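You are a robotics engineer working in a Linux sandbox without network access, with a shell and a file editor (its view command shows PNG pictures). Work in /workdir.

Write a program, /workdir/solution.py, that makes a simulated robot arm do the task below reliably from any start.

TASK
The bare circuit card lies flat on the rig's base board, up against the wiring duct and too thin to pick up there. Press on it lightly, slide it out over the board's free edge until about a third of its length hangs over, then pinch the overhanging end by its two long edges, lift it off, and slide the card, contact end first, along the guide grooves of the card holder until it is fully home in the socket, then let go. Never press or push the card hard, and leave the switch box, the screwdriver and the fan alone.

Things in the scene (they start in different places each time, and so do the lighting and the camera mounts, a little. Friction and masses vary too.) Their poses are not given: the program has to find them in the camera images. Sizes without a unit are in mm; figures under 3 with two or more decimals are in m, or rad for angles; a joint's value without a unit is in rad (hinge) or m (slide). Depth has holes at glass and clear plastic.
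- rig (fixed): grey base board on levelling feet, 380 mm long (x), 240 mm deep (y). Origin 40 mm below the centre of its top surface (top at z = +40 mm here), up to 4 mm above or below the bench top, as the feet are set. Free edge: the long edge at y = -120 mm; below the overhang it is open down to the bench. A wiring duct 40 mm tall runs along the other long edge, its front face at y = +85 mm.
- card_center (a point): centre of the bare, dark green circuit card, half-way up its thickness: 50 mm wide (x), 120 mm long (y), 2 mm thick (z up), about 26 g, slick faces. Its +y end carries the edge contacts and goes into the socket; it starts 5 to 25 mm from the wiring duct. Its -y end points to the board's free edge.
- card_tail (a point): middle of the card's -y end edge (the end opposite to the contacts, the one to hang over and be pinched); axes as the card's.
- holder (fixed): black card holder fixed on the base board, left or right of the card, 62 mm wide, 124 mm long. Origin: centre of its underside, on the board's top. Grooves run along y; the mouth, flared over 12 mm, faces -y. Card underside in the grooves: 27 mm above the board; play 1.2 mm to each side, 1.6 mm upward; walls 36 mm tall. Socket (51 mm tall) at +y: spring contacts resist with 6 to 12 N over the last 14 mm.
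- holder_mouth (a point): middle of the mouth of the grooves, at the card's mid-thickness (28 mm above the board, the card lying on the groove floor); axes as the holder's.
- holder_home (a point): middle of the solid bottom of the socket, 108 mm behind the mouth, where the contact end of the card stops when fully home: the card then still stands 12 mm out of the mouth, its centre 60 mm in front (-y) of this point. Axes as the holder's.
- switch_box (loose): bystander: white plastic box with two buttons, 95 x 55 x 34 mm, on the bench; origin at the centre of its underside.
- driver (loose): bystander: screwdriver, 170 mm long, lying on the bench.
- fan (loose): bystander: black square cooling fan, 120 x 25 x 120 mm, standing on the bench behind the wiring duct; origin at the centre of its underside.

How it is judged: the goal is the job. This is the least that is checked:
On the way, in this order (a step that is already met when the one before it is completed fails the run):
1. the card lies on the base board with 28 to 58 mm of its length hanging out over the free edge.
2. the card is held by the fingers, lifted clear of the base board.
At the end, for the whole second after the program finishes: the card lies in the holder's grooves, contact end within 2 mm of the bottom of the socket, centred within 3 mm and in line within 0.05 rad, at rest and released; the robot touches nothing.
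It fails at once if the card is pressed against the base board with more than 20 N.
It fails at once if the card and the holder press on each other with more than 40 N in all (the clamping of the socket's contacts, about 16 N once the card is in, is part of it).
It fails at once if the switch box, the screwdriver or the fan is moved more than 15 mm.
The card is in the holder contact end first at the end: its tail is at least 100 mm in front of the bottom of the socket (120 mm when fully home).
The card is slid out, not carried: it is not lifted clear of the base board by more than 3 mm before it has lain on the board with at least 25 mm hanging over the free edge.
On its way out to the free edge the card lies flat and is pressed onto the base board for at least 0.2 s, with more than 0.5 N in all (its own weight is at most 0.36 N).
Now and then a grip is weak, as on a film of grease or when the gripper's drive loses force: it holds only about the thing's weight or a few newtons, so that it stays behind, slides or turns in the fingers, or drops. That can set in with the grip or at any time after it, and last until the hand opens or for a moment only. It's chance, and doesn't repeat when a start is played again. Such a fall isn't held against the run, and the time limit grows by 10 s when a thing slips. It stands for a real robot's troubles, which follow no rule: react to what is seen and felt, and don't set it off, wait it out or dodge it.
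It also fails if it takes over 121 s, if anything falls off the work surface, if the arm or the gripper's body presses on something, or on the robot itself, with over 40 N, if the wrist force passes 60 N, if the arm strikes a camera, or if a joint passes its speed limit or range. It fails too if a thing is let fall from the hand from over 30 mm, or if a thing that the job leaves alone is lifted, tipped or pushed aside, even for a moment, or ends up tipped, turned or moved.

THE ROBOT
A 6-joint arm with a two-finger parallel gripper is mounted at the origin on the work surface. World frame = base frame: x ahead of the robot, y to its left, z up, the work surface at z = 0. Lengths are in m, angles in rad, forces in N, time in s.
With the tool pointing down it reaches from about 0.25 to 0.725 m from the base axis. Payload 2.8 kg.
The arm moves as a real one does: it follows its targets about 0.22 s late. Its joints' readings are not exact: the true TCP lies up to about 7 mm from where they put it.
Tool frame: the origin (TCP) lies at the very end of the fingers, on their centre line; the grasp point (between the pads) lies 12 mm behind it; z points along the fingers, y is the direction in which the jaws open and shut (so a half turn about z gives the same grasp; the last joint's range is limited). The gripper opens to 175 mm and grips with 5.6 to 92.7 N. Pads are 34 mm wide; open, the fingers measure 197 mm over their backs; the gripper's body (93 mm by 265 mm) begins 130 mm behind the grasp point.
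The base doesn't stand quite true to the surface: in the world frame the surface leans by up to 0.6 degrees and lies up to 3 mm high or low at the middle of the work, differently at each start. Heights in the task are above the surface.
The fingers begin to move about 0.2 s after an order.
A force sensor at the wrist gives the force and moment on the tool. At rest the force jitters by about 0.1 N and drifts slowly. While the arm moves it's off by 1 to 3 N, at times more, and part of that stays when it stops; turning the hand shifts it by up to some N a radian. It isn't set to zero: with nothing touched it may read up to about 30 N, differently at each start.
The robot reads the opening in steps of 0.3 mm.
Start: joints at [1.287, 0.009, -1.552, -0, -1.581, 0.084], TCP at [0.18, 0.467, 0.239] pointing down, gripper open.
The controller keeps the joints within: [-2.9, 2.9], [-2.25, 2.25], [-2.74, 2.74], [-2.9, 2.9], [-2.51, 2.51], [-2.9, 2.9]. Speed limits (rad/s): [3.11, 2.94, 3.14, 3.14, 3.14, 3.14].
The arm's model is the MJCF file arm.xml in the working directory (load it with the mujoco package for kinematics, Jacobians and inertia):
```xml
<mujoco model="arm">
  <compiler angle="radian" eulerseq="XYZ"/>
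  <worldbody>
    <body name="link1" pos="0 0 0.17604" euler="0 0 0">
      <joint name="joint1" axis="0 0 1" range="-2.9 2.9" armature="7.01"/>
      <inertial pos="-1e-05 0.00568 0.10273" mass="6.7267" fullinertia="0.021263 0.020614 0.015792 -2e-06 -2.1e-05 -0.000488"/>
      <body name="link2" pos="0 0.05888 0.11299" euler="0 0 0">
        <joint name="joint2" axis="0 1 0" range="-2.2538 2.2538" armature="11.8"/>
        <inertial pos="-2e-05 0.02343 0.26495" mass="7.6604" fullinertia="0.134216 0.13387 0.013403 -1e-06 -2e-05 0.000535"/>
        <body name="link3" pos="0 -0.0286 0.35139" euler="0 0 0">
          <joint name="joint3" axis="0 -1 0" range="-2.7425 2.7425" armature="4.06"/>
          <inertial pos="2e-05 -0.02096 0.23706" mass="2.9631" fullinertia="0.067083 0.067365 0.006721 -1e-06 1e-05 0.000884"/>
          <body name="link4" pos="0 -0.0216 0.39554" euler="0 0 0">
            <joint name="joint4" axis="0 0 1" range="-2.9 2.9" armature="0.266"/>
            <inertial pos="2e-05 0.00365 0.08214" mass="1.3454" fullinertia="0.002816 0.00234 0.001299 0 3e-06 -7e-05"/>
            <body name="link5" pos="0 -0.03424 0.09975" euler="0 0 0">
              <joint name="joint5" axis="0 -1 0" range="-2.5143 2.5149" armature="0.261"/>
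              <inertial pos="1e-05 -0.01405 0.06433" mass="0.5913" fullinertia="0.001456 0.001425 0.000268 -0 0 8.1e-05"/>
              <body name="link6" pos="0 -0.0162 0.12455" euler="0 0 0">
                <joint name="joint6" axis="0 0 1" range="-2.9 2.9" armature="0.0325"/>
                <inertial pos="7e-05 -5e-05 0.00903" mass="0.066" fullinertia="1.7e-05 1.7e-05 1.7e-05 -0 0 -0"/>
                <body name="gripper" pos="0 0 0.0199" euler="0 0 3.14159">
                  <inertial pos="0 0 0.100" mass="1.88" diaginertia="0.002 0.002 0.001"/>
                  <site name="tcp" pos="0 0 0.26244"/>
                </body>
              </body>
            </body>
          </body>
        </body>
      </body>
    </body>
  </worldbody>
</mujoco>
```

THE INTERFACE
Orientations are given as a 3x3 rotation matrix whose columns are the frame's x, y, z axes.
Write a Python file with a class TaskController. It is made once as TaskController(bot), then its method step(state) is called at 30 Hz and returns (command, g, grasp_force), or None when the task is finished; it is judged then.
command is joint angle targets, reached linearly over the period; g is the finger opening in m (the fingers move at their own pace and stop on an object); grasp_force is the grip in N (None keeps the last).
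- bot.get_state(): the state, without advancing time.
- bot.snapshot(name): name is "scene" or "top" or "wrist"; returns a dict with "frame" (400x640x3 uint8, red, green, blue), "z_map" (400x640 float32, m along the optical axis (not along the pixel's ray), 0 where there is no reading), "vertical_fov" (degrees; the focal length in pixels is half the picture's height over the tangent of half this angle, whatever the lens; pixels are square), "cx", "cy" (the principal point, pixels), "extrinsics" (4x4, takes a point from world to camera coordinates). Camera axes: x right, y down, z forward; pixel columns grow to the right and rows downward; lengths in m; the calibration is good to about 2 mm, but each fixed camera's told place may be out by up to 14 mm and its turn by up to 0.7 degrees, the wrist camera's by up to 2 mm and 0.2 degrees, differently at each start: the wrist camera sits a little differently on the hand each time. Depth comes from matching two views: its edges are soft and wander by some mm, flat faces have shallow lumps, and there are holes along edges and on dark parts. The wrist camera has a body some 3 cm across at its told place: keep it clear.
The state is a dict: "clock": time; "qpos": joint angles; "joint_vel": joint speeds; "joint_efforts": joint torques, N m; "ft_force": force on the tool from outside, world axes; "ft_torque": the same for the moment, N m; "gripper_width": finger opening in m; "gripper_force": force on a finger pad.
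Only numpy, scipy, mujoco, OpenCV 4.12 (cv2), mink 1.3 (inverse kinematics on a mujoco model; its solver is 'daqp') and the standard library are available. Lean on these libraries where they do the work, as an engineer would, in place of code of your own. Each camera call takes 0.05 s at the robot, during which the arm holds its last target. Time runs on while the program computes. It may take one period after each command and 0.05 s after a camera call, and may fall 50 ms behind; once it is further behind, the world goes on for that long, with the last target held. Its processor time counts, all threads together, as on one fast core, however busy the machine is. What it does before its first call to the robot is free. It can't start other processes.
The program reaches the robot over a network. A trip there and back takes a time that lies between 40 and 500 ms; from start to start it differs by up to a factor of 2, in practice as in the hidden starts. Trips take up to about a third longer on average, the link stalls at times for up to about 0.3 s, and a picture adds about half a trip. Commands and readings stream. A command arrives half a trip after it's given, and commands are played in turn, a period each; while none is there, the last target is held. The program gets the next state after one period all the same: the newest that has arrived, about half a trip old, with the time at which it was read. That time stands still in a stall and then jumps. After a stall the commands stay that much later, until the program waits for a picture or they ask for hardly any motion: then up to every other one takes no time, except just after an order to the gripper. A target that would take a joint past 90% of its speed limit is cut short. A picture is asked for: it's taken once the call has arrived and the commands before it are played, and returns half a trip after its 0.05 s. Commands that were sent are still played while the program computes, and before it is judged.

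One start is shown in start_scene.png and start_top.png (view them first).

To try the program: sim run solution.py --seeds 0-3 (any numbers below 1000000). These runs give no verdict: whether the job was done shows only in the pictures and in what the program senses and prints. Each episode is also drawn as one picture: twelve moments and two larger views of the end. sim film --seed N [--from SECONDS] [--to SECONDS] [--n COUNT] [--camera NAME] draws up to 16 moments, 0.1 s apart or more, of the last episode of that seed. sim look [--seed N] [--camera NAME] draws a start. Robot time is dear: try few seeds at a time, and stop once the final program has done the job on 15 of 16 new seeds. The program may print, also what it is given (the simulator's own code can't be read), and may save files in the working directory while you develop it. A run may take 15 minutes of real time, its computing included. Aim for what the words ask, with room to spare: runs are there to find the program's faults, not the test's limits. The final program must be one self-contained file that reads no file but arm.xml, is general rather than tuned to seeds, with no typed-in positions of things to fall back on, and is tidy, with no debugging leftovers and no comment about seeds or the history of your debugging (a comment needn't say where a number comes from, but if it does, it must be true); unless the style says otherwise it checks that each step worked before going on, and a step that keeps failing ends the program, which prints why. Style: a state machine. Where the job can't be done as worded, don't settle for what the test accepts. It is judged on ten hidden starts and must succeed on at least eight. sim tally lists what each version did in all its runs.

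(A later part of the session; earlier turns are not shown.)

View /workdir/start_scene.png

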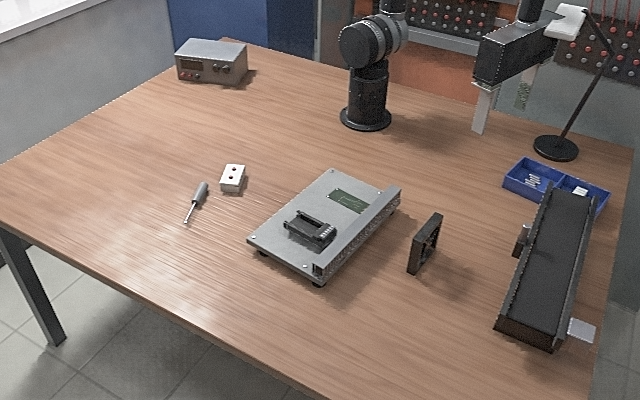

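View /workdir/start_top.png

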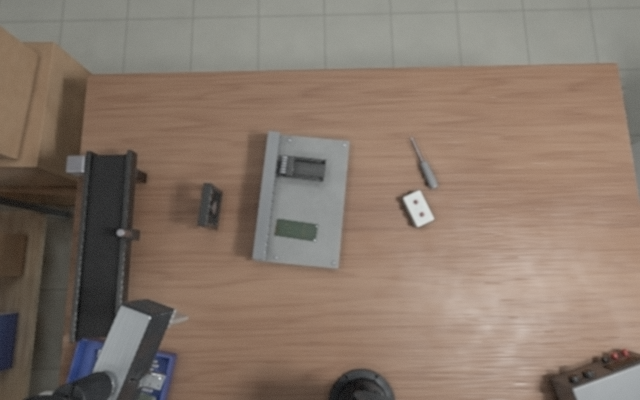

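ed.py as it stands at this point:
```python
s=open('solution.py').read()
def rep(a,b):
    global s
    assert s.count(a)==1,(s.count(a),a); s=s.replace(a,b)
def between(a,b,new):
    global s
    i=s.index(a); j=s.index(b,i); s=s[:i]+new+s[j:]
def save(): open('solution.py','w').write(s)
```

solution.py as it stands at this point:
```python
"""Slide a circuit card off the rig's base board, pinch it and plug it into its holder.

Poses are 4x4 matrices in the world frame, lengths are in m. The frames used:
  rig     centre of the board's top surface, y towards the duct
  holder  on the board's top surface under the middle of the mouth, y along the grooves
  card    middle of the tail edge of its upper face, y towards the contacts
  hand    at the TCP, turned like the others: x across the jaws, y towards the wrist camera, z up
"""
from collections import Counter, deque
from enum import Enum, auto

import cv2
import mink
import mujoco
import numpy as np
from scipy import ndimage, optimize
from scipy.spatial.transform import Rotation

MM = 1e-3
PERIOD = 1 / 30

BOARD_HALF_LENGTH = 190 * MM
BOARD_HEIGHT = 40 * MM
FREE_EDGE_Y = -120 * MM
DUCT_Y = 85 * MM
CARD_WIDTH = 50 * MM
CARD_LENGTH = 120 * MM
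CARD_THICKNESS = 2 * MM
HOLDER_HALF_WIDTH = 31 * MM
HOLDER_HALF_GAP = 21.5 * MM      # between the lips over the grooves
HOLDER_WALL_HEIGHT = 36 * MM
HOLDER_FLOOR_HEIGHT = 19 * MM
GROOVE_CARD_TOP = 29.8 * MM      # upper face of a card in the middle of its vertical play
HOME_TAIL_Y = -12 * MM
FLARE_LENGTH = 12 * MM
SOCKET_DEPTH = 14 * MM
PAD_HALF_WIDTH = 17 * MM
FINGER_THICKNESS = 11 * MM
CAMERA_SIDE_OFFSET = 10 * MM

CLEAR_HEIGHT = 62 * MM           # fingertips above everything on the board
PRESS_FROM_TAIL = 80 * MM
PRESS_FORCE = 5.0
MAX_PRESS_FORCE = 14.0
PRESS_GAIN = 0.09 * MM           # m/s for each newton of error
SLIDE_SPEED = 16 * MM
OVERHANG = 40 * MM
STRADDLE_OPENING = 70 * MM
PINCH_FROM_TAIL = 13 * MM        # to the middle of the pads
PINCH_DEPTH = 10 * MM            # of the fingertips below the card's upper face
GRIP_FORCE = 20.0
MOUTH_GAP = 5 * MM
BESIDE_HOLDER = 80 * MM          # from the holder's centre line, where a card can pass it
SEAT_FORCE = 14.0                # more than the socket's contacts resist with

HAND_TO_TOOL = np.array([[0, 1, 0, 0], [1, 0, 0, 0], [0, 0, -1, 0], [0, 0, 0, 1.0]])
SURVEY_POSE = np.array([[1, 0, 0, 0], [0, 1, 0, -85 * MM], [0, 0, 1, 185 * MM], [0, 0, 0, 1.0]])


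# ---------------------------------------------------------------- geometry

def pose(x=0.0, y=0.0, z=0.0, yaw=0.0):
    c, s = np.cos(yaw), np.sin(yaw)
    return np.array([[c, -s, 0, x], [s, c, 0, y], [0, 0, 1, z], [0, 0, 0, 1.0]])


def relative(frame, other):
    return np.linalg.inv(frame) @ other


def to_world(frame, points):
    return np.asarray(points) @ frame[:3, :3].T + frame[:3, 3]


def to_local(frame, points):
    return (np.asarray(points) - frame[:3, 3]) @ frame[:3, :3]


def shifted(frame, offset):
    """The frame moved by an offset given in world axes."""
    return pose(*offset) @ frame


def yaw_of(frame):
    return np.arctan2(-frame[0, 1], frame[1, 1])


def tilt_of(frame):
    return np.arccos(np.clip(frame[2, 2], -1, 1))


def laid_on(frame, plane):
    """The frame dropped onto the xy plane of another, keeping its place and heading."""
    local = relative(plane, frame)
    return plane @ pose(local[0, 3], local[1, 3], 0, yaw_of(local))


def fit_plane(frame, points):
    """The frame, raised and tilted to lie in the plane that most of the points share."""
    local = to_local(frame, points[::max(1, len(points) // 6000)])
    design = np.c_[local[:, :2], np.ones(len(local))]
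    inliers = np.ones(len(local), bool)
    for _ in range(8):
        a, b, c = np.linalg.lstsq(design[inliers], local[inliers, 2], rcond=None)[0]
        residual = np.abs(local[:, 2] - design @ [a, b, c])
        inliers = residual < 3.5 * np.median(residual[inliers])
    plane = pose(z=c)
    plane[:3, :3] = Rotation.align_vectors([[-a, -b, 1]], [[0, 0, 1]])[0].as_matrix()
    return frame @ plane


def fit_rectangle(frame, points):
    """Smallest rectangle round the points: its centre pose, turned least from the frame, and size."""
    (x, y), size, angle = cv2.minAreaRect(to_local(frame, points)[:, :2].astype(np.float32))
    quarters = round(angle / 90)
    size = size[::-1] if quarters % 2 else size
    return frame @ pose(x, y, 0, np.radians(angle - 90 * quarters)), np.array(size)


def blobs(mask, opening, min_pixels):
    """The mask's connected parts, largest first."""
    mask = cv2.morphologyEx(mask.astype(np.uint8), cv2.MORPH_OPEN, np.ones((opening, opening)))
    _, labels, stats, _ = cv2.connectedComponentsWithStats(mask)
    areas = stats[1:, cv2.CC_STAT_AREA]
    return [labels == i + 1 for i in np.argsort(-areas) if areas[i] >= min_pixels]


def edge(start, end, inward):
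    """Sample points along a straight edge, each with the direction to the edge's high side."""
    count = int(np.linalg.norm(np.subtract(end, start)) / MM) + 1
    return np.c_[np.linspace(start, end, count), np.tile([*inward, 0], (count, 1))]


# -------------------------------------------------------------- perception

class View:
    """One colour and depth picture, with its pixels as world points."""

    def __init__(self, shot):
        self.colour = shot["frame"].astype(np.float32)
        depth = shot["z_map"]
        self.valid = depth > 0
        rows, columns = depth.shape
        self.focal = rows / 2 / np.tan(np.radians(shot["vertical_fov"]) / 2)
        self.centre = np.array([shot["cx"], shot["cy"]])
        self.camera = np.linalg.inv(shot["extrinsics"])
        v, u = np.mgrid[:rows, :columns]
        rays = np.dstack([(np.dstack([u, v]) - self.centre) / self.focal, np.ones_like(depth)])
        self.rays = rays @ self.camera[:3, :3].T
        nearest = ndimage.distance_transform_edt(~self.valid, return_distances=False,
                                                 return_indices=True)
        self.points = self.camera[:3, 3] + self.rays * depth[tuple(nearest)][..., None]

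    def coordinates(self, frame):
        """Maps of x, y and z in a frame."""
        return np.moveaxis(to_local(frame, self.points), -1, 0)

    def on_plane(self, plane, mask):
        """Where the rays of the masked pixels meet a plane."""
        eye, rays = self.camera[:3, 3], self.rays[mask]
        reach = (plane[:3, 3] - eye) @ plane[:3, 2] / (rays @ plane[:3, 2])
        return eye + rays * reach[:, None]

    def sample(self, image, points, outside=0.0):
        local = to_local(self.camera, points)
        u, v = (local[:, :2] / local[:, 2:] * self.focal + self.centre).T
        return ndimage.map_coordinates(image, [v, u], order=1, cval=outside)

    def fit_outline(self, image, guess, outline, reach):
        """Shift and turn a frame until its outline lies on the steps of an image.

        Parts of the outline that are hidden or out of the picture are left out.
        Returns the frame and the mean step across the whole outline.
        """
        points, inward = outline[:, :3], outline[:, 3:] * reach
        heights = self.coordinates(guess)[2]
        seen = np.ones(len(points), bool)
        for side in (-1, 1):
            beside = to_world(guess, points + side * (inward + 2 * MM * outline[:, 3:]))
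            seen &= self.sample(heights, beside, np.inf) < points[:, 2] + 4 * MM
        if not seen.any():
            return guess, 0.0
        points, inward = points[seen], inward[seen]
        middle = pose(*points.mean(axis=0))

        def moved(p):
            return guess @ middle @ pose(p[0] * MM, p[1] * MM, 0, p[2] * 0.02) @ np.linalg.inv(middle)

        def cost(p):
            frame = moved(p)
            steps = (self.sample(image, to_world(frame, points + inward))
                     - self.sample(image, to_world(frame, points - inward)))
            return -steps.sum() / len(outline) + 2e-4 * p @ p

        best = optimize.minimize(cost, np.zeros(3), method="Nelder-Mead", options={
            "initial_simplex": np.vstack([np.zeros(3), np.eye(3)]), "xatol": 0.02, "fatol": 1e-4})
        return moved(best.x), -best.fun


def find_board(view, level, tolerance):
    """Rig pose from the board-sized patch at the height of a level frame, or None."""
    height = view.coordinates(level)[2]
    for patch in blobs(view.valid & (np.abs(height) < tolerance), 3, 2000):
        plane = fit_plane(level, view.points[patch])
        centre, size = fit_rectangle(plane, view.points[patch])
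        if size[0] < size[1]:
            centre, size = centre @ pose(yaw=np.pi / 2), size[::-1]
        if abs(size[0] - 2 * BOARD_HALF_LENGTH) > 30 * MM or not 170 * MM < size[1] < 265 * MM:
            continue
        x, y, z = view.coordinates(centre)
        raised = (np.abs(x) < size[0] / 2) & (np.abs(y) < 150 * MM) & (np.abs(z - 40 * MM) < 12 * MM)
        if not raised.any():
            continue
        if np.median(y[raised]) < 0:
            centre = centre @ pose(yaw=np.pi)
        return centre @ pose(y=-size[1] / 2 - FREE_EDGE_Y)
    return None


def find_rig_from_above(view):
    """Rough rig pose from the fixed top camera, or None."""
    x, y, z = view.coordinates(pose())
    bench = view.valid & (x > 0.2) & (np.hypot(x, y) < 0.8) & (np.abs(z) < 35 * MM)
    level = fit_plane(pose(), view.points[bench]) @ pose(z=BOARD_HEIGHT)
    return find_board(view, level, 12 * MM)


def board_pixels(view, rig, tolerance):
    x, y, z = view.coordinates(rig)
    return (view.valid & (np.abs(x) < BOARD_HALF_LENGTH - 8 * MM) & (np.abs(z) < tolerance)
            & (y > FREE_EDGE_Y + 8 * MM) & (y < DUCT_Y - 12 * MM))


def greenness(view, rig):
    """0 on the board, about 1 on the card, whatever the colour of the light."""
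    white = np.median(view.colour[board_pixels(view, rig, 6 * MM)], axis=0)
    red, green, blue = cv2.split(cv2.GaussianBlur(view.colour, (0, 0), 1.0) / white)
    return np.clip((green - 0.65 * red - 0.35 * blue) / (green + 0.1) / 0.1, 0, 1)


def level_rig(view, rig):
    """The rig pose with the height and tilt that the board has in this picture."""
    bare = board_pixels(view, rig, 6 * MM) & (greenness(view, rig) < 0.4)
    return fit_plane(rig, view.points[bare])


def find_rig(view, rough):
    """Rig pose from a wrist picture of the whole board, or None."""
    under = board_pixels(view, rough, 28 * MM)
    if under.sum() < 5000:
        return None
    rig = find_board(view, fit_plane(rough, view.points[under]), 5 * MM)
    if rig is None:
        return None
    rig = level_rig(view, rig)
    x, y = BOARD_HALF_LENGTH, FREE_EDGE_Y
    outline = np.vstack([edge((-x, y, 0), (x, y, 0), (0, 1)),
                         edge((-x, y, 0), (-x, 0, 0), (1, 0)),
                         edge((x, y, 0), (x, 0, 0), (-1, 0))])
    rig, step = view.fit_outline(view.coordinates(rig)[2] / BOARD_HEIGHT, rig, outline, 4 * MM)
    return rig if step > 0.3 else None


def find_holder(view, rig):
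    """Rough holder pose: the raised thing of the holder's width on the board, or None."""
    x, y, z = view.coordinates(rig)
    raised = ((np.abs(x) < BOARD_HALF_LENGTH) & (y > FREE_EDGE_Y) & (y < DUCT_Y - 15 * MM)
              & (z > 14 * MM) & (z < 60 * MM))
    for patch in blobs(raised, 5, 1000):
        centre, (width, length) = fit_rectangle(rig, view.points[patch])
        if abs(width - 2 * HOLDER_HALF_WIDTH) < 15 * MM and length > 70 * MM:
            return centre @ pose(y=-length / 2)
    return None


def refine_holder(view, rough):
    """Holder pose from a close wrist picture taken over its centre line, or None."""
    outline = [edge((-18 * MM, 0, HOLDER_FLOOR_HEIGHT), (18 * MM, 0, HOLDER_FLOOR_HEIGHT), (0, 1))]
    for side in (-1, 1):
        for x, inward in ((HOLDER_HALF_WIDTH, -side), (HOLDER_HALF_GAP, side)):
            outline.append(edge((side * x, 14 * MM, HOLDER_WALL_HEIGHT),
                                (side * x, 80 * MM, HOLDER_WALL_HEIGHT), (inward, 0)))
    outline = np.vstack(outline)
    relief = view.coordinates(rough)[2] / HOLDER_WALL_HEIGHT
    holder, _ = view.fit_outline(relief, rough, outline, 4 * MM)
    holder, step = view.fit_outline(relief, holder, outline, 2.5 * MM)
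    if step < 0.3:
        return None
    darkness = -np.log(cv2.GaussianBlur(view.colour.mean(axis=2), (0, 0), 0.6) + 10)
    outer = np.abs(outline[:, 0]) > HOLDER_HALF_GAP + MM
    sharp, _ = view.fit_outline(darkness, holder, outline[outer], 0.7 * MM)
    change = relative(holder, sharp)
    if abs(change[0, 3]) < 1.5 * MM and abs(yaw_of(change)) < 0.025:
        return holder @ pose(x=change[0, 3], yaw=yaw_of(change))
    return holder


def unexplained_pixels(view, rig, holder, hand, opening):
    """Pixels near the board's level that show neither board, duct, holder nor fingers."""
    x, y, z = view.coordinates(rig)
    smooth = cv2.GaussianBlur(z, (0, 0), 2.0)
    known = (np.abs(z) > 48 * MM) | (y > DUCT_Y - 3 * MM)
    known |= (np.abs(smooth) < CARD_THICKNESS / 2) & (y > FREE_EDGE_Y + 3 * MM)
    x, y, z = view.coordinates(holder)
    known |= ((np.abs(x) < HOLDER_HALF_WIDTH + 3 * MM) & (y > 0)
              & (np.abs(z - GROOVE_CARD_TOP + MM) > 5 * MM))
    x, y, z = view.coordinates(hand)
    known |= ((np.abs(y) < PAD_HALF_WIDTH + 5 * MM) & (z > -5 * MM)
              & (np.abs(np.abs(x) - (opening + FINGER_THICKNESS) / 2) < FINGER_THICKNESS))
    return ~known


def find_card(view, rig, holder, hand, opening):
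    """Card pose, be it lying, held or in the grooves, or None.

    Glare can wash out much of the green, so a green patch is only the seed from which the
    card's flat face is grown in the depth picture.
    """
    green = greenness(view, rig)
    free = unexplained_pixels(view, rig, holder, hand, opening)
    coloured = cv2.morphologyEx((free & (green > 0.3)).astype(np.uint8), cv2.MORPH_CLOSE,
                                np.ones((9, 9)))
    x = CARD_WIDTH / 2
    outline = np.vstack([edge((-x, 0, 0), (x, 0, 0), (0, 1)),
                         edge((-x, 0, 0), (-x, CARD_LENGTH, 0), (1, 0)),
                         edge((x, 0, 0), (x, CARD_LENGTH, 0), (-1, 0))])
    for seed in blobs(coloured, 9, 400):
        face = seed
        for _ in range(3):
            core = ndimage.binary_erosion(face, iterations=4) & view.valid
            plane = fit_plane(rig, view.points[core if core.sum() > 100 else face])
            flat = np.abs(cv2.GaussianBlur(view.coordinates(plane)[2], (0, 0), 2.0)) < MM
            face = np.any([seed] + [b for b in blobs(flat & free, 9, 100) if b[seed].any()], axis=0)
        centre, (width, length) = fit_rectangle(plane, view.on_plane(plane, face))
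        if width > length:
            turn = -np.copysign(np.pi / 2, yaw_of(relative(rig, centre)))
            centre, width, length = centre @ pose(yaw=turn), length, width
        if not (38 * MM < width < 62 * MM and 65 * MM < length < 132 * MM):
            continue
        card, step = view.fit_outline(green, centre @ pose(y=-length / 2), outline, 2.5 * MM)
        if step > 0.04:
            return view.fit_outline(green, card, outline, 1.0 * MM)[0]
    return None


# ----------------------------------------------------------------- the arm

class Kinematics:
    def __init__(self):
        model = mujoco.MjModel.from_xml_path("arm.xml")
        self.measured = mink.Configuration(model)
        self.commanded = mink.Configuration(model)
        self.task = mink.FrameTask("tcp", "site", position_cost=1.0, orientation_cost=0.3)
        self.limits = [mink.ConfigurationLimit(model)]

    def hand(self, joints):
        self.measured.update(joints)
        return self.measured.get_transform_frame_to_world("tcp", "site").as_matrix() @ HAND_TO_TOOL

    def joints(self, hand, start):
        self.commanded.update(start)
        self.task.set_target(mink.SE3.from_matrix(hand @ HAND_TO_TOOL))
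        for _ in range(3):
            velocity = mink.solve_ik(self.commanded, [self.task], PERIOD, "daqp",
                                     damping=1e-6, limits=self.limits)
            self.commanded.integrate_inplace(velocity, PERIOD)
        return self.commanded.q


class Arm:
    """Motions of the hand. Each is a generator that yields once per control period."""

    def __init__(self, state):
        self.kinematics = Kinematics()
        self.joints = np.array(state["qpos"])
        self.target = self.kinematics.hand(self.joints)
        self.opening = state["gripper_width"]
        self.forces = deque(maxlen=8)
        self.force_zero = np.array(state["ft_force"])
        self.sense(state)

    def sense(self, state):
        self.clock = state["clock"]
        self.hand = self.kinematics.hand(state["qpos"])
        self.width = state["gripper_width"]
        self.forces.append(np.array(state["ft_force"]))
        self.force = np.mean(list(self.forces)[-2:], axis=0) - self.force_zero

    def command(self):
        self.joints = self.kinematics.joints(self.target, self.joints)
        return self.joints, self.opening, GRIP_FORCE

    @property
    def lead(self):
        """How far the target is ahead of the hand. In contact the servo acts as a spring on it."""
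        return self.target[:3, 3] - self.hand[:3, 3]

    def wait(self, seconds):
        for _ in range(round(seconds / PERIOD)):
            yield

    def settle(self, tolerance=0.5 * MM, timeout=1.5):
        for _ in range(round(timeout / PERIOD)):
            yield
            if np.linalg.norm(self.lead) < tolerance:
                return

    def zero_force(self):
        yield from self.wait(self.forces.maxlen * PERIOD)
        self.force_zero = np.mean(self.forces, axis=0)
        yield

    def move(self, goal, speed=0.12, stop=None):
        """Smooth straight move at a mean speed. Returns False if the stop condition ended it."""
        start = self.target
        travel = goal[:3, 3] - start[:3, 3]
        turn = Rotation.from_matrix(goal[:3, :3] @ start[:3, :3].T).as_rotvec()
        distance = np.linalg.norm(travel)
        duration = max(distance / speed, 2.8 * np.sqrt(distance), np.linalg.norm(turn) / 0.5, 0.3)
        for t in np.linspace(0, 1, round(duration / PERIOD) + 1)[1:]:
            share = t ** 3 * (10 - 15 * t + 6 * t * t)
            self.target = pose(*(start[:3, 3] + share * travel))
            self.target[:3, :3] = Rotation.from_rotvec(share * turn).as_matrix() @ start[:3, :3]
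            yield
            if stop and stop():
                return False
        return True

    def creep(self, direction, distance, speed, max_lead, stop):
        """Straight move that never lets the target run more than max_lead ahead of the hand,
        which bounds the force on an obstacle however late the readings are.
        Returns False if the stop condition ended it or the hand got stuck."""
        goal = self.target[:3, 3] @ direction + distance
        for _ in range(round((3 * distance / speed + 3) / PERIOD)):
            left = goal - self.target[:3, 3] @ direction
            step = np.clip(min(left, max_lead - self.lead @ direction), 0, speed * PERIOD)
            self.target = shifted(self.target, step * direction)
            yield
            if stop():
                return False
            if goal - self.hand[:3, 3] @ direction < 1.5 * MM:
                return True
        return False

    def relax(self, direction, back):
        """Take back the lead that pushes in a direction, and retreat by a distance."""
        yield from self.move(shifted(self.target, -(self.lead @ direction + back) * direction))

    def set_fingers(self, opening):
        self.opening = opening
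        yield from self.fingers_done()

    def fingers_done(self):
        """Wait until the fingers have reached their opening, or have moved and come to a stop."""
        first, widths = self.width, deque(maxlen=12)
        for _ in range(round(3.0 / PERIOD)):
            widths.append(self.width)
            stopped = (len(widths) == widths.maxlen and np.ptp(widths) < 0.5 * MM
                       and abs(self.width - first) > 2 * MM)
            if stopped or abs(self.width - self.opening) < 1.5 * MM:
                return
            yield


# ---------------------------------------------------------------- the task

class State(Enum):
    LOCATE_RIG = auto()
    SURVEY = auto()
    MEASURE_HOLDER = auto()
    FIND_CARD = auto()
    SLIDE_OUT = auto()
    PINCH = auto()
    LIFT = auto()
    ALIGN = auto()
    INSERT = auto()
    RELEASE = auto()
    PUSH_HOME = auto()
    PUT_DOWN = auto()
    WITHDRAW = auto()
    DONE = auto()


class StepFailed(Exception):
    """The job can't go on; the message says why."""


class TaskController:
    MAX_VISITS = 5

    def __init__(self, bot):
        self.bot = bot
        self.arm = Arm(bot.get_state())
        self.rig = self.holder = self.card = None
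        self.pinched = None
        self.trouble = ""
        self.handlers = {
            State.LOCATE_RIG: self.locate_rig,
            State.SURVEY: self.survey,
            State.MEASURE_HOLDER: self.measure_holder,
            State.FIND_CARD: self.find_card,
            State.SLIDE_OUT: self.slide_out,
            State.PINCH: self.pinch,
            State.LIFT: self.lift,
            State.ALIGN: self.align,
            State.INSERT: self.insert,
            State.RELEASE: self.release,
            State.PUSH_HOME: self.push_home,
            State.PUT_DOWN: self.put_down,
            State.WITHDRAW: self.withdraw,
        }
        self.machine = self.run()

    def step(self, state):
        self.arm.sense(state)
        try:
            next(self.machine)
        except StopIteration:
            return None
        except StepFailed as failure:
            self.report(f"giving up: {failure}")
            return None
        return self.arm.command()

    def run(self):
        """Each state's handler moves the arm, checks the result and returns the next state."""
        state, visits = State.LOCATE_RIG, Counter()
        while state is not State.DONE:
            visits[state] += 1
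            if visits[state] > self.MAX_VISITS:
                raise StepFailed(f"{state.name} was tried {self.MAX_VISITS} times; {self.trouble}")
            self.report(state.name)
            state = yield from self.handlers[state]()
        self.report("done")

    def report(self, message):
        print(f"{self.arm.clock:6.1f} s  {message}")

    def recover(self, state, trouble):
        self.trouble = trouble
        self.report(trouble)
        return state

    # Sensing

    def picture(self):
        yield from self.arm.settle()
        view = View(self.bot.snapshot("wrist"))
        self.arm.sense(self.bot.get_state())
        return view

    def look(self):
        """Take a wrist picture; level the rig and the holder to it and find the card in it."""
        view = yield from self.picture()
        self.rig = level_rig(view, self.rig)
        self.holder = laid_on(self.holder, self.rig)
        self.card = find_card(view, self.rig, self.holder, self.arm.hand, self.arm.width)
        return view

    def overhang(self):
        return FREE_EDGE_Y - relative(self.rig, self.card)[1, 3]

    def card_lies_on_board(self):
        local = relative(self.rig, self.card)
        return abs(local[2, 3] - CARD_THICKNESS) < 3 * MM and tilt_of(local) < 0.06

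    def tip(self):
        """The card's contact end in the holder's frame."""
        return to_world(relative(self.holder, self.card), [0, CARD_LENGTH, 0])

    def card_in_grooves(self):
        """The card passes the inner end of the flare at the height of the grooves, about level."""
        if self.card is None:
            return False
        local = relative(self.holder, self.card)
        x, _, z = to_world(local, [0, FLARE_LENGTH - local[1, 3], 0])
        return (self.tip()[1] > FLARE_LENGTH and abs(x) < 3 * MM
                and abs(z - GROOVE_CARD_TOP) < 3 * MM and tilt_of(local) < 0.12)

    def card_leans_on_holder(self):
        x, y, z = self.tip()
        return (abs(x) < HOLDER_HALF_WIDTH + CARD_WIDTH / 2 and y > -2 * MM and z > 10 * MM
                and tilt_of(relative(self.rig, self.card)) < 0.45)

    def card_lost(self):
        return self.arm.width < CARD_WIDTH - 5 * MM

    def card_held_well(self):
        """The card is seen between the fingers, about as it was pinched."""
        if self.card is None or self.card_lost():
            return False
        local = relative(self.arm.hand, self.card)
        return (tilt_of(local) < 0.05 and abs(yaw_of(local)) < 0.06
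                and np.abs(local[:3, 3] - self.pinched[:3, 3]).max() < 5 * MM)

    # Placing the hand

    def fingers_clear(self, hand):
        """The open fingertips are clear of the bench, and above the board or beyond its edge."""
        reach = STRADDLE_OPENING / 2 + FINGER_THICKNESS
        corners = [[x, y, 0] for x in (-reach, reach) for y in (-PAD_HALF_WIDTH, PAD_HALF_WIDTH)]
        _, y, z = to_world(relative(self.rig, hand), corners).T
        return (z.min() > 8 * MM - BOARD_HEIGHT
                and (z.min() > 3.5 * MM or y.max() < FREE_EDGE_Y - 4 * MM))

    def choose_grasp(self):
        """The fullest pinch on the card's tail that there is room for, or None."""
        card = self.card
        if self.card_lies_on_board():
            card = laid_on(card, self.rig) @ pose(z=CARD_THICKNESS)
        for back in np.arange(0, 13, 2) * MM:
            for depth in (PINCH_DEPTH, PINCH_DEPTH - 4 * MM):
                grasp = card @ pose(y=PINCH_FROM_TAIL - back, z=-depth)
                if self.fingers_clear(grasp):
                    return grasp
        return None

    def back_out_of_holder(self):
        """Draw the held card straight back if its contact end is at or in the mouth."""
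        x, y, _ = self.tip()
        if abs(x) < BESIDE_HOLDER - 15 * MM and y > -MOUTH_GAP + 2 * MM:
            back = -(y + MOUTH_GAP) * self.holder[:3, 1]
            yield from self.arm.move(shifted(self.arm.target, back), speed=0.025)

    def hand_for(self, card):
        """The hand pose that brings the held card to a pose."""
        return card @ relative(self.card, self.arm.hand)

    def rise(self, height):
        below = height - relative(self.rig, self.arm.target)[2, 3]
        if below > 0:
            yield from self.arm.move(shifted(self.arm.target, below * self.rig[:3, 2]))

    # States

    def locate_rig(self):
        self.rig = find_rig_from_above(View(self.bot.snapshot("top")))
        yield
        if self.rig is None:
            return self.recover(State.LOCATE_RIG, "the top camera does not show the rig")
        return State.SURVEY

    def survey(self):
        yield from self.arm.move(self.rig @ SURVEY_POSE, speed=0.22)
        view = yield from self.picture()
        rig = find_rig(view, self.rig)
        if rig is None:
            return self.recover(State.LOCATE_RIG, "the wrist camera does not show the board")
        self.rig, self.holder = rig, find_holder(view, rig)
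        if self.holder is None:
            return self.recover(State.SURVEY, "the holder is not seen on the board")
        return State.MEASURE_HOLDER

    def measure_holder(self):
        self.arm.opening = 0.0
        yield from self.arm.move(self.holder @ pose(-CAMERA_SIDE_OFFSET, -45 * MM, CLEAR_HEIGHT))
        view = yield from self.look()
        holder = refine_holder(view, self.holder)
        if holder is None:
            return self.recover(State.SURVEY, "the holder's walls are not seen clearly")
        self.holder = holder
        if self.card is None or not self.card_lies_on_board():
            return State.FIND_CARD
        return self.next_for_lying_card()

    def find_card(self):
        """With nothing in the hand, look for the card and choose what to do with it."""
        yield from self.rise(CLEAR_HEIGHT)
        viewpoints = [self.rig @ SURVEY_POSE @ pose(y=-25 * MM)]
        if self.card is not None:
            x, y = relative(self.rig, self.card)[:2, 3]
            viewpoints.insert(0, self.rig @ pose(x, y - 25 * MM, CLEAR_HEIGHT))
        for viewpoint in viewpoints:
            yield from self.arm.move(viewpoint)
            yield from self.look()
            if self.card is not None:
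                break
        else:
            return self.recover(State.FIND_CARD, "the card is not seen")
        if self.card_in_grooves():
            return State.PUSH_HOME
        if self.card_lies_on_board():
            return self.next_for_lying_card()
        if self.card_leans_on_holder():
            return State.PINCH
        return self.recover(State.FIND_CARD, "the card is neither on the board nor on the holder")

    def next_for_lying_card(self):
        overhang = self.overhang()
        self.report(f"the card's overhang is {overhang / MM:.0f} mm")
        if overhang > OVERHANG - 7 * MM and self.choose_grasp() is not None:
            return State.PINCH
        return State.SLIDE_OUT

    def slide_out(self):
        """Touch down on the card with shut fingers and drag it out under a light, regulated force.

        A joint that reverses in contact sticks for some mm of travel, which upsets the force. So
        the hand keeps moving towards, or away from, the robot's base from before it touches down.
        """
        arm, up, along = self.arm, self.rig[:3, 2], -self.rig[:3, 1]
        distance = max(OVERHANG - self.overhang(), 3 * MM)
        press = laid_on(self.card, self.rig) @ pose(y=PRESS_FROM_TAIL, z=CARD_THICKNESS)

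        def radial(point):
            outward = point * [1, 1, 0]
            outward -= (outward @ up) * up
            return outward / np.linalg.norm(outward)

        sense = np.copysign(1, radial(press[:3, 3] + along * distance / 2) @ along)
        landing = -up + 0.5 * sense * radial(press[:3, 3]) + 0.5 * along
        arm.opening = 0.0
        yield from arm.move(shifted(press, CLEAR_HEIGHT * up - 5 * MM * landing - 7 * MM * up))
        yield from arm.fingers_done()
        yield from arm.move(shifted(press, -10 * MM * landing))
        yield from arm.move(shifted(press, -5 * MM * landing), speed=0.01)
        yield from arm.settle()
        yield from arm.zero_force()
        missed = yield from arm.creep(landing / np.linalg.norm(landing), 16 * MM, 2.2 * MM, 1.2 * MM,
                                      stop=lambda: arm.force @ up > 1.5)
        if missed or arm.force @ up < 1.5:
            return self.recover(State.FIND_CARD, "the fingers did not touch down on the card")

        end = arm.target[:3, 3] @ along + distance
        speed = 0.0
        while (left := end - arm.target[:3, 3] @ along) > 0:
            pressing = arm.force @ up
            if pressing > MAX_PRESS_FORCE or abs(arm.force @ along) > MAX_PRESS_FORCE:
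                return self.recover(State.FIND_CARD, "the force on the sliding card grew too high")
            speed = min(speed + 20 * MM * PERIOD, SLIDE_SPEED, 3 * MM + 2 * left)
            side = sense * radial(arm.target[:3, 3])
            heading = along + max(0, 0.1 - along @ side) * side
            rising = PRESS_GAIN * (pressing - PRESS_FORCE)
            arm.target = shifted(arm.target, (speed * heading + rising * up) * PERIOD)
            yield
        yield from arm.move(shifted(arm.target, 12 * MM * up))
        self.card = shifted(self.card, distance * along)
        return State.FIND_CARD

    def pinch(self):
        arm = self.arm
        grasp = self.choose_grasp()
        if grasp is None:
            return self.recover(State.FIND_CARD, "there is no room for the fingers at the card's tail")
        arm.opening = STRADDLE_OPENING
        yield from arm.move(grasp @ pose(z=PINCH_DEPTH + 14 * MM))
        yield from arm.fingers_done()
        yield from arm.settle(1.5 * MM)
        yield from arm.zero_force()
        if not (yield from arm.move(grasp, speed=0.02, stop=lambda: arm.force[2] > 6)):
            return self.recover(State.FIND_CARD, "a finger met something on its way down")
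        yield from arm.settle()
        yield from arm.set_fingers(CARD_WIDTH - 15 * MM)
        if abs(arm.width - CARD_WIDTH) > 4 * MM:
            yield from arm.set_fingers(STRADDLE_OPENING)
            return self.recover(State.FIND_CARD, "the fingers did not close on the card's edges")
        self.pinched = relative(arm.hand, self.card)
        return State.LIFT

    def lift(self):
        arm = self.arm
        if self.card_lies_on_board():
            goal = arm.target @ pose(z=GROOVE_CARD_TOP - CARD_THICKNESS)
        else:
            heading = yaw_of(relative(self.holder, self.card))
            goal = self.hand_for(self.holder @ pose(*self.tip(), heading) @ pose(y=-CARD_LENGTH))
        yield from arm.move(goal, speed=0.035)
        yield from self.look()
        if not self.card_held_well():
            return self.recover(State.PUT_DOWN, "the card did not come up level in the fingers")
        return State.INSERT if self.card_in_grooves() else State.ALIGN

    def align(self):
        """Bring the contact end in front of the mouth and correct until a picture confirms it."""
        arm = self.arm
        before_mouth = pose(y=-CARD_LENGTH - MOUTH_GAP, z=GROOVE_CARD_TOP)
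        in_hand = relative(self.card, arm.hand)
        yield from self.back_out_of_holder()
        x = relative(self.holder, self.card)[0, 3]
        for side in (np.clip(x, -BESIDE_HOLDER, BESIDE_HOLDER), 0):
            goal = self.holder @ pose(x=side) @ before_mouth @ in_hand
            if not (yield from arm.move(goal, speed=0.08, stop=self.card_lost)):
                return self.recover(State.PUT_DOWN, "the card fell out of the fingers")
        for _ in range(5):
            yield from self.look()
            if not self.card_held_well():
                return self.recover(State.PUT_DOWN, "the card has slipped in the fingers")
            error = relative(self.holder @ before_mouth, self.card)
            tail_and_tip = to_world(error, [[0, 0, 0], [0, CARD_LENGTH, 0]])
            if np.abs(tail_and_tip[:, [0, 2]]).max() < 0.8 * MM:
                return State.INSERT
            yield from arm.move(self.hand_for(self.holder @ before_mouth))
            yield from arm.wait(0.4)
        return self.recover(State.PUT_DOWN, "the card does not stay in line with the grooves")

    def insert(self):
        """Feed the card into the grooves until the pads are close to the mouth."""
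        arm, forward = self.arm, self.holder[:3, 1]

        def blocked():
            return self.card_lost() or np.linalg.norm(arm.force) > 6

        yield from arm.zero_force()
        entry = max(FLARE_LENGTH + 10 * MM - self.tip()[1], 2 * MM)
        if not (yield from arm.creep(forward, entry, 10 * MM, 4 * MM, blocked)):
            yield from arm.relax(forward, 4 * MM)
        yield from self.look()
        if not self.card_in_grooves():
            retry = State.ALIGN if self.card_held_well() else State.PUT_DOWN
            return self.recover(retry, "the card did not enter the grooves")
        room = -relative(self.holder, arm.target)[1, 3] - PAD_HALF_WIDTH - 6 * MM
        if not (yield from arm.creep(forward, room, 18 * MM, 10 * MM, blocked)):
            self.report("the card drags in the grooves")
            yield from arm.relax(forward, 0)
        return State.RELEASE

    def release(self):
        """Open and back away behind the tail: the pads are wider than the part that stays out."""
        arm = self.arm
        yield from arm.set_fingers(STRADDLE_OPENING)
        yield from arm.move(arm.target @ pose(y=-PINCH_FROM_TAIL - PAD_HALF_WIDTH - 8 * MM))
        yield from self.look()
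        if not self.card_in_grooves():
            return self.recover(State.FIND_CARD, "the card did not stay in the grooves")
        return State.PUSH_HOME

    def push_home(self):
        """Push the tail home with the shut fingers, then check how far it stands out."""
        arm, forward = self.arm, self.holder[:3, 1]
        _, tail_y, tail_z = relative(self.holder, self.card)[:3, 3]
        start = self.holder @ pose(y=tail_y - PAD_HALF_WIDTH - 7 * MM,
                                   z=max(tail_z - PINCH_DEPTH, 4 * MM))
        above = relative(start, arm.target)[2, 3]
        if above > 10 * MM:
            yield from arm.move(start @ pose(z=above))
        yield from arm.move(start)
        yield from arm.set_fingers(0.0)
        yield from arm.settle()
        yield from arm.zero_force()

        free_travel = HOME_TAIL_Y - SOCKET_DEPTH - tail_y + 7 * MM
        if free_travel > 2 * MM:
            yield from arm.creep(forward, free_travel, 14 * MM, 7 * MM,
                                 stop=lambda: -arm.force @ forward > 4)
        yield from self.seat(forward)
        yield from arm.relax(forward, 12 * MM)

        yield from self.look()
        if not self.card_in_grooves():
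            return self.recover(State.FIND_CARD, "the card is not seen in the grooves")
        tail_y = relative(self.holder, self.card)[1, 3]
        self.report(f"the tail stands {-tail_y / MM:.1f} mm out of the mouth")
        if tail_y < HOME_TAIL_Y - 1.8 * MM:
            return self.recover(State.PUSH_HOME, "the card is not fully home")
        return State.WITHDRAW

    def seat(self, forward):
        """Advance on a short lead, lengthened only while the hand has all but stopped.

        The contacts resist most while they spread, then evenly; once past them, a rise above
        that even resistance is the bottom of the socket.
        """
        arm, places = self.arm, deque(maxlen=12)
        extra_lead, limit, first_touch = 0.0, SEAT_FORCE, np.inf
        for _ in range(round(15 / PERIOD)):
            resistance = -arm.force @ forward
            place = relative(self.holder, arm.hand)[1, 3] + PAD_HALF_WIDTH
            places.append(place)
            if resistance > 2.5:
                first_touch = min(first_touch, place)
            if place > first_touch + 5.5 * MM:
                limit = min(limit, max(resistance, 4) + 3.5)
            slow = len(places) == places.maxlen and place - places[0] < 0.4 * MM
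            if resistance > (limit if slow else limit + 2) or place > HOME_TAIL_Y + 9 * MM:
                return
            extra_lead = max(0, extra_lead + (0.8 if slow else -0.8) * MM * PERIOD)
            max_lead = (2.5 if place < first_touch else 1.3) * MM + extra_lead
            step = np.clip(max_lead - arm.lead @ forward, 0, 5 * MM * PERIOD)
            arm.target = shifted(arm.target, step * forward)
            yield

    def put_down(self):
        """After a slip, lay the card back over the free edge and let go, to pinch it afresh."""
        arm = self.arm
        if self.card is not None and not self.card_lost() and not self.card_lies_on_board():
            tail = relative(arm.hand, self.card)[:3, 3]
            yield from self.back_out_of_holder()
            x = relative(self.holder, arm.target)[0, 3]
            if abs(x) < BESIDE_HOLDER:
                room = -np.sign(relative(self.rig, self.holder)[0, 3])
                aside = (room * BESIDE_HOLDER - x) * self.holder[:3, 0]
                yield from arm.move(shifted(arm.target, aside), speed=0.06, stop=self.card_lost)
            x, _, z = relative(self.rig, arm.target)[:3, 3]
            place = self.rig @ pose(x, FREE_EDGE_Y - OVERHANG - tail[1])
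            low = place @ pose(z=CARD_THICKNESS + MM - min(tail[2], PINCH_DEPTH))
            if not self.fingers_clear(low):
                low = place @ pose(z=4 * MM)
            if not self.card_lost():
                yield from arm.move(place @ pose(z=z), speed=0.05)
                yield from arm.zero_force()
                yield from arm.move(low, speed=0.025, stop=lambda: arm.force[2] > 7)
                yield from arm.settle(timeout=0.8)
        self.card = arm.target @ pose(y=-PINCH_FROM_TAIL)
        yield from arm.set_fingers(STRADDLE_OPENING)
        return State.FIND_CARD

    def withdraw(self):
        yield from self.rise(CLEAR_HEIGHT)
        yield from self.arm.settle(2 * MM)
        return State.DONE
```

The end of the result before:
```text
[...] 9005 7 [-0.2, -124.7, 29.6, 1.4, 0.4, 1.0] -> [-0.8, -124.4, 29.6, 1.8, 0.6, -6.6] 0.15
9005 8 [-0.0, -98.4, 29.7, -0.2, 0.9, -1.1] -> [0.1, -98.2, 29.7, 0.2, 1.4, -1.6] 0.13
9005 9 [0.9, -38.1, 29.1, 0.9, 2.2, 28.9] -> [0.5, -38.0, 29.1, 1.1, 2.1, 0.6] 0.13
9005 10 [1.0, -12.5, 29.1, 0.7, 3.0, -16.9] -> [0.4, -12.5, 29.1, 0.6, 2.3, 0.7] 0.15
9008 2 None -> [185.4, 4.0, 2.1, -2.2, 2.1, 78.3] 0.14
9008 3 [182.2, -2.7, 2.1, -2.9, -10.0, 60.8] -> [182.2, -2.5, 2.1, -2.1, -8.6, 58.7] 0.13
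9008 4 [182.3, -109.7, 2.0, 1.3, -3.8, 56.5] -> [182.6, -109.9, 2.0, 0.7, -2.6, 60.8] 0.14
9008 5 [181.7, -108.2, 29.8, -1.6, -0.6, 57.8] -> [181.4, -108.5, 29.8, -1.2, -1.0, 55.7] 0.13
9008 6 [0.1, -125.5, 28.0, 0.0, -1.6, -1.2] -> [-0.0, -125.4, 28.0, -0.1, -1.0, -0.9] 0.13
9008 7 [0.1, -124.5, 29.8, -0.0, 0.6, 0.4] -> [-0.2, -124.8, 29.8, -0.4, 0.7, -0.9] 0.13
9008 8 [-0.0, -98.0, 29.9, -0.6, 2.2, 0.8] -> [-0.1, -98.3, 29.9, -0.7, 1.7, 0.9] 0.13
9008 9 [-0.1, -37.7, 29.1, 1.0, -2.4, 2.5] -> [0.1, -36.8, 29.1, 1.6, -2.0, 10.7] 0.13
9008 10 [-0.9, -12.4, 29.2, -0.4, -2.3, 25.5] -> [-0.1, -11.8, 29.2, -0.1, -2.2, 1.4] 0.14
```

```bash
cd /workdir; python - <<'E'
from ed import *
between("    def fit_outline(","def find_board",'''    def visible(self, frame, outline):
        """The part of an outline that is in the picture with nothing higher beside it."""
        heights = self.coordinates(frame)[2]
        points, across = outline[:, :3], outline[:, 3:] * 4 * MM
        beside = [self.sample(heights, to_world(frame, points + side * across), np.inf)
                  for side in (-1, 1)]
        return outline[np.maximum(*beside) < points[:, 2] + 4 * MM]

    def fit_steps(self, image, guess, outline, reach):
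        """Shift and turn a frame until its outline lies on the soft steps of an image.
        Returns the frame and the mean step across the outline."""
        seen = self.visible(guess, outline)
        if len(seen) == 0:
            return guess, 0.0
        points, inward = seen[:, :3], seen[:, 3:] * reach
        pivot = pose(*points.mean(axis=0))

        def moved(p):
            return guess @ pivot @ pose(p[0] * MM, p[1] * MM, 0, p[2] * 0.02) @ np.linalg.inv(pivot)

        def cost(p):
            frame = moved(p)
            steps = (self.sample(image, to_world(frame, points + inward))
                     - self.sample(image, to_world(frame, points - inward)))
            return -steps.sum() / len(outline) + 2e-4 * p @ p

        best = optimize.minimize(cost, np.zeros(3), method="Nelder-Mead", options={
            "initial_simplex": np.vstack([np.zeros(3), np.eye(3)]), "xatol": 0.02, "fatol": 1e-4})
        return moved(best.x), -best.fun

    def snap_to_edges(self, guess, outline, reach):
        """Shift and turn a frame onto the sharpest changes of brightness near its outline."""
        seen = self.visible(guess, outline)
        if len(seen) < 30:
            return guess
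        points, inward = seen[:, :3], seen[:, 3:]
        offsets = np.arange(-reach, reach + 0.05 * MM, 0.1 * MM)
        brightness = np.log(cv2.GaussianBlur(self.colour.mean(axis=2), (0, 0), 0.7) + 20)
        profiles = np.array([self.sample(brightness, to_world(guess, points + offset * inward))
                             for offset in offsets])
        slopes = ndimage.gaussian_filter(profiles, (3, 1.5), order=(1, 0), mode="nearest")
        found = offsets[np.abs(slopes).argmax(axis=0)] / MM
        design = np.c_[inward[:, :2], np.cross(points, inward)[:, 2] / (0.1)]
        fit = optimize.least_squares(lambda p: np.r_[design @ p - found, 0.2 * p], np.zeros(3),
                                     loss="soft_l1", f_scale=0.3)
        return guess @ pose(fit.x[0] * MM, fit.x[1] * MM, 0, fit.x[2] * MM / 0.1)


''')
between("    darkness = ","def unexplained",'''    outer = np.abs(outline[:, 0]) > HOLDER_HALF_GAP + MM
    return view.snap_to_edges(holder, outline[outer], 1.8 * MM)


''')
rep("return view.fit_outline(green, card, outline, 1.0 * MM)[0]","card = view.snap_to_edges(card, outline, 2.5 * MM)\n            return view.snap_to_edges(card, outline, 1.5 * MM)")
import ed; ed.s=ed.s.replace("fit_outline","fit_steps").replace("/ (0.1)]","/ CARD_LENGTH]").replace("MM / 0.1)","MM / CARD_LENGTH)")
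save()
E
cat > t3.py <<'E'
from solution import *
import pickle,glob,time,sys
sh=lambda T:None if T is None else np.round(np.r_[T[:3,3]*1e3,Rotation.from_matrix(T[:3,:3]).as_rotvec()*1e3],1).tolist()
for f in (sys.argv[1:] or sorted(glob.glob('d/r_*'))):
    for k,p in enumerate(pickle.load(open(f,'rb'))[0]):
        if 'rig' not in p: continue
        t=time.time(); v=View(p); c=find_card(v,p['rig'],p['holder'],p['hand'],p['width'])
        if k==2: H=refine_holder(v,p['holder'])
        if k==3: print('   holder change',sh(relative(p['holder'],laid_on(H,p['rig']))))
        r=lambda c,h:None if c is None else relative(h,c)
        print(f[4:-3],k,sh(r(c,laid_on(H,p['rig']))),'hand',sh(r(c,p['hand']))[::5] if abs(p['width']-.05)<.002 else '')
E
OMP_NUM_THREADS=1 python t3.py
```

```text
5102 2 [161.8, 9.3, 2.2, -0.8, 1.1, 74.3] hand 
   holder change [-0.2, 0.0, 0.0, -0.0, 0.0, 3.1]
5102 3 [166.7, -105.8, 2.0, 0.6, -0.2, 69.1] hand 
5102 4 [167.1, -104.7, 29.6, -0.1, -2.1, 78.0] hand [0.2, 3.8]
5102 5 [-0.3, -126.4, 28.8, -0.5, 0.2, -5.0] hand [0.4, 5.3]
5102 6 [-0.3, -126.2, 29.7, -0.2, 1.6, -3.2] hand [0.2, 4.1]
5102 7 [-0.2, -99.1, 29.8, -1.0, 1.1, -2.3] hand [0.3, 5.1]
5102 8 [0.7, -38.5, 29.0, 0.1, -0.9, 17.2] hand 
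5102 9 [0.7, -38.7, 29.0, 0.7, -1.4, 19.9] hand 
5102 10 [0.7, -11.4, 29.0, -0.3, -0.7, 27.2] hand 
5103 2 [170.1, -8.5, 2.0, 0.2, 4.3, -17.3] hand 
   holder change [0.7, -0.0, 0.0, 0.0, -0.0, 21.3]
5103 3 [166.8, -107.0, 2.0, -0.3, 1.3, -22.6] hand 
5103 4 [164.7, -106.5, 1.8, 1.5, -0.2, -15.9] hand 
5103 5 [164.7, -106.8, 1.9, 0.3, 0.2, -17.2] hand 
5103 6 [163.4, -106.0, 29.9, -71.8, -5.0, -9.7] hand [-1.7, 0.4]
5103 7 [163.8, -110.8, 1.9, 0.0, 1.1, -10.6] hand 
5103 8 [162.2, -110.2, 29.6, -0.6, 1.4, -16.8] hand [-2.0, -15.4]
5103 9 [-3.7, -126.3, 28.5, 0.7, -2.4, -23.0] hand [-1.8, -13.2]
5103 10 [-3.4, -126.3, 30.4, 1.1, 0.1, -23.0] hand [-1.8, -13.7]
5103 11 [-3.7, -126.2, 29.9, -0.3, 1.7, -23.9] hand [-1.8, -13.1]
5103 12 [-3.1, -99.2, 29.7, -1.5, 1.4, -20.0] hand [-1.6, -9.1]
5103 13 [-1.4, -38.6, 29.0, 0.6, -1.1, -5.6] hand 
5103 14 [-1.1, -11.6, 29.1, -0.3, -1.9, 10.6] hand 
7304 2 [177.1, -7.2, 2.0, 0.0, 3.2, -46.9] hand 
   holder change [0.6, -0.0, 0.0, 0.0, 0.0, 1.4]
7304 3 [175.7, -107.2, 2.0, 0.5, 2.7, -43.8] hand 
7304 4 [175.7, -106.7, 29.6, -1.2, 1.4, -41.1] hand [0.1, 3.0]
7304 5 [-1.0, -125.6, 28.7, -0.6, -0.8, -7.0] hand [0.1, 1.7]
7304 6 [-0.5, -126.2, 29.8, 1.3, -2.3, -2.7] hand [0.1, 2.1]
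7304 7 [-0.6, -99.2, 29.7, 0.5, -0.5, -1.0] hand [0.2, 3.8]
7304 8 [-0.7, -36.6, 29.0, -0.0, 0.5, -38.8] hand 
7304 9 [-1.5, -11.9, 29.0, 0.1, 1.3, 12.2] hand 
7305 2 [154.9, 4.1, 1.9, 0.3, 3.0, -18.1] hand 
   holder change [-0.1, -0.0, 0.0, 0.0, 0.0, -2.1]
7305 3 [159.3, -104.0, 2.0, 0.7, 2.0, -18.1] hand 
7305 4 [158.9, -104.2, 1.8, 1.4, -1.1, -17.0] hand 
7305 5 [159.4, -104.8, 1.9, 1.3, 4.3, -18.6] hand 
7305 6 [159.8, -103.8, 29.3, -0.3, 1.0, -7.5] hand [0.4, 11.3]
7305 7 [0.1, -126.0, 28.2, -0.1, -0.2, -1.4] hand [0.4, 9.9]
7305 8 [-0.1, -125.8, 29.8, -0.7, 0.5, -1.8] hand [0.4, 11.0]
7305 9 [-0.8, -98.8, 29.8, -0.3, -0.0, -15.9] hand [-0.3, -2.6]
7305 10 [0.6, -36.7, 28.9, 0.1, -0.7, 5.8] hand 
7305 11 [0.3, -11.6, 28.9, 0.7, -3.6, 16.7] hand 
7309 2 [-165.5, -10.7, 2.1, -0.8, -1.6, -29.6] hand 
   holder change [-0.6, 0.0, -0.0, 0.0, 0.0, -2.9]
7309 3 [-163.9, -120.4, 2.2, -1.1, 0.6, -28.6] hand 
7309 4 [-163.3, -119.3, 29.7, -1.7, 0.6, -16.9] hand [0.6, 11.1]
7309 5 [0.6, -126.0, 31.3, 1.5, 0.6, 0.1] hand [0.5, 9.7]
7309 6 [0.7, -126.5, 29.8, 0.9, 1.7, 0.7] hand [0.6, 9.5]
7309 7 [0.4, -98.5, 29.7, -0.5, -1.8, -2.0] hand [0.3, 6.0]
7309 8 [1.2, -36.4, 29.0, 0.9, 2.3, 35.4] hand 
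7309 9 [0.4, -11.7, 29.1, 0.2, 0.7, -7.9] hand 
7311 2 [168.6, 2.4, 2.1, -0.2, 2.8, -42.4] hand 
   holder change [-0.1, 0.0, 0.0, 0.0, 0.0, -1.2]
7311 3 [168.5, -106.6, 2.1, -0.4, 2.6, -37.8] hand 
7311 4 [169.0, -106.1, 29.7, -0.8, 0.4, -29.4] hand [0.4, 7.2]
7311 5 [0.5, -126.9, 28.5, -0.8, -0.8, 1.1] hand [0.3, 6.4]
7311 6 [0.4, -126.2, 29.7, 1.1, 0.4, 1.8] hand [0.3, 5.7]
7311 7 [-0.0, -99.3, 29.7, 1.6, 0.7, -5.8] hand [-0.1, -1.8]
7311 8 [1.7, -38.4, 29.1, 0.6, 1.4, 75.5] hand 
7311 9 [1.0, -12.3, 29.1, -0.2, 0.9, -7.4] hand 
9005 2 [-160.8, 16.9, 1.9, -0.4, -4.3, -52.4] hand 
   holder change [-0.1, -0.0, -0.0, -0.0, 0.0, -4.2]
9005 3 [-160.0, 16.3, 2.0, -0.3, -5.2, -50.1] hand 
9005 4 [-163.9, -96.7, 1.9, 1.0, 1.9, -47.7] hand 
9005 5 [-163.5, -96.3, 29.7, -0.9, 2.2, -42.8] hand [0.6, 8.4]
9005 6 [0.6, -126.4, 31.1, 1.0, -0.9, 2.4] hand [0.6, 8.4]
9005 7 [0.5, -126.5, 29.6, 1.8, 0.6, 2.9] hand [0.7, 8.9]
9005 8 [0.4, -100.2, 29.7, 0.2, 1.4, -0.8] hand [0.5, 5.6]
9005 9 [1.0, -37.8, 29.1, 1.1, 2.1, 23.2] hand 
9005 10 [1.4, -12.5, 29.1, 0.6, 2.3, -2.1] hand 
9008 2 [182.0, -2.3, 2.1, -2.1, 2.1, 58.6] hand 
   holder change [0.1, 0.0, 0.0, 0.0, 0.0, -0.7]
9008 3 [181.6, -2.8, 2.1, -2.1, -8.6, 55.0] hand 
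9008 4 [182.7, -110.6, 2.0, 0.7, -2.6, 63.8] hand 
9008 5 [181.7, -109.9, 29.8, -1.2, -1.0, 58.1] hand [-0.5, 0.8]
9008 6 [-0.0, -126.9, 28.0, -0.1, -1.0, -1.2] hand [-0.5, -0.8]
9008 7 [-0.2, -126.3, 29.8, -0.4, 0.7, -0.9] hand [-0.7, -1.4]
9008 8 [0.4, -99.8, 29.9, -0.6, 1.7, 8.6] hand [-0.0, 7.9]
9008 9 [0.3, -37.1, 29.1, 1.6, -2.1, 28.6] hand 
9008 10 [-1.6, -11.9, 29.2, -0.1, -2.2, 8.5] hand
```

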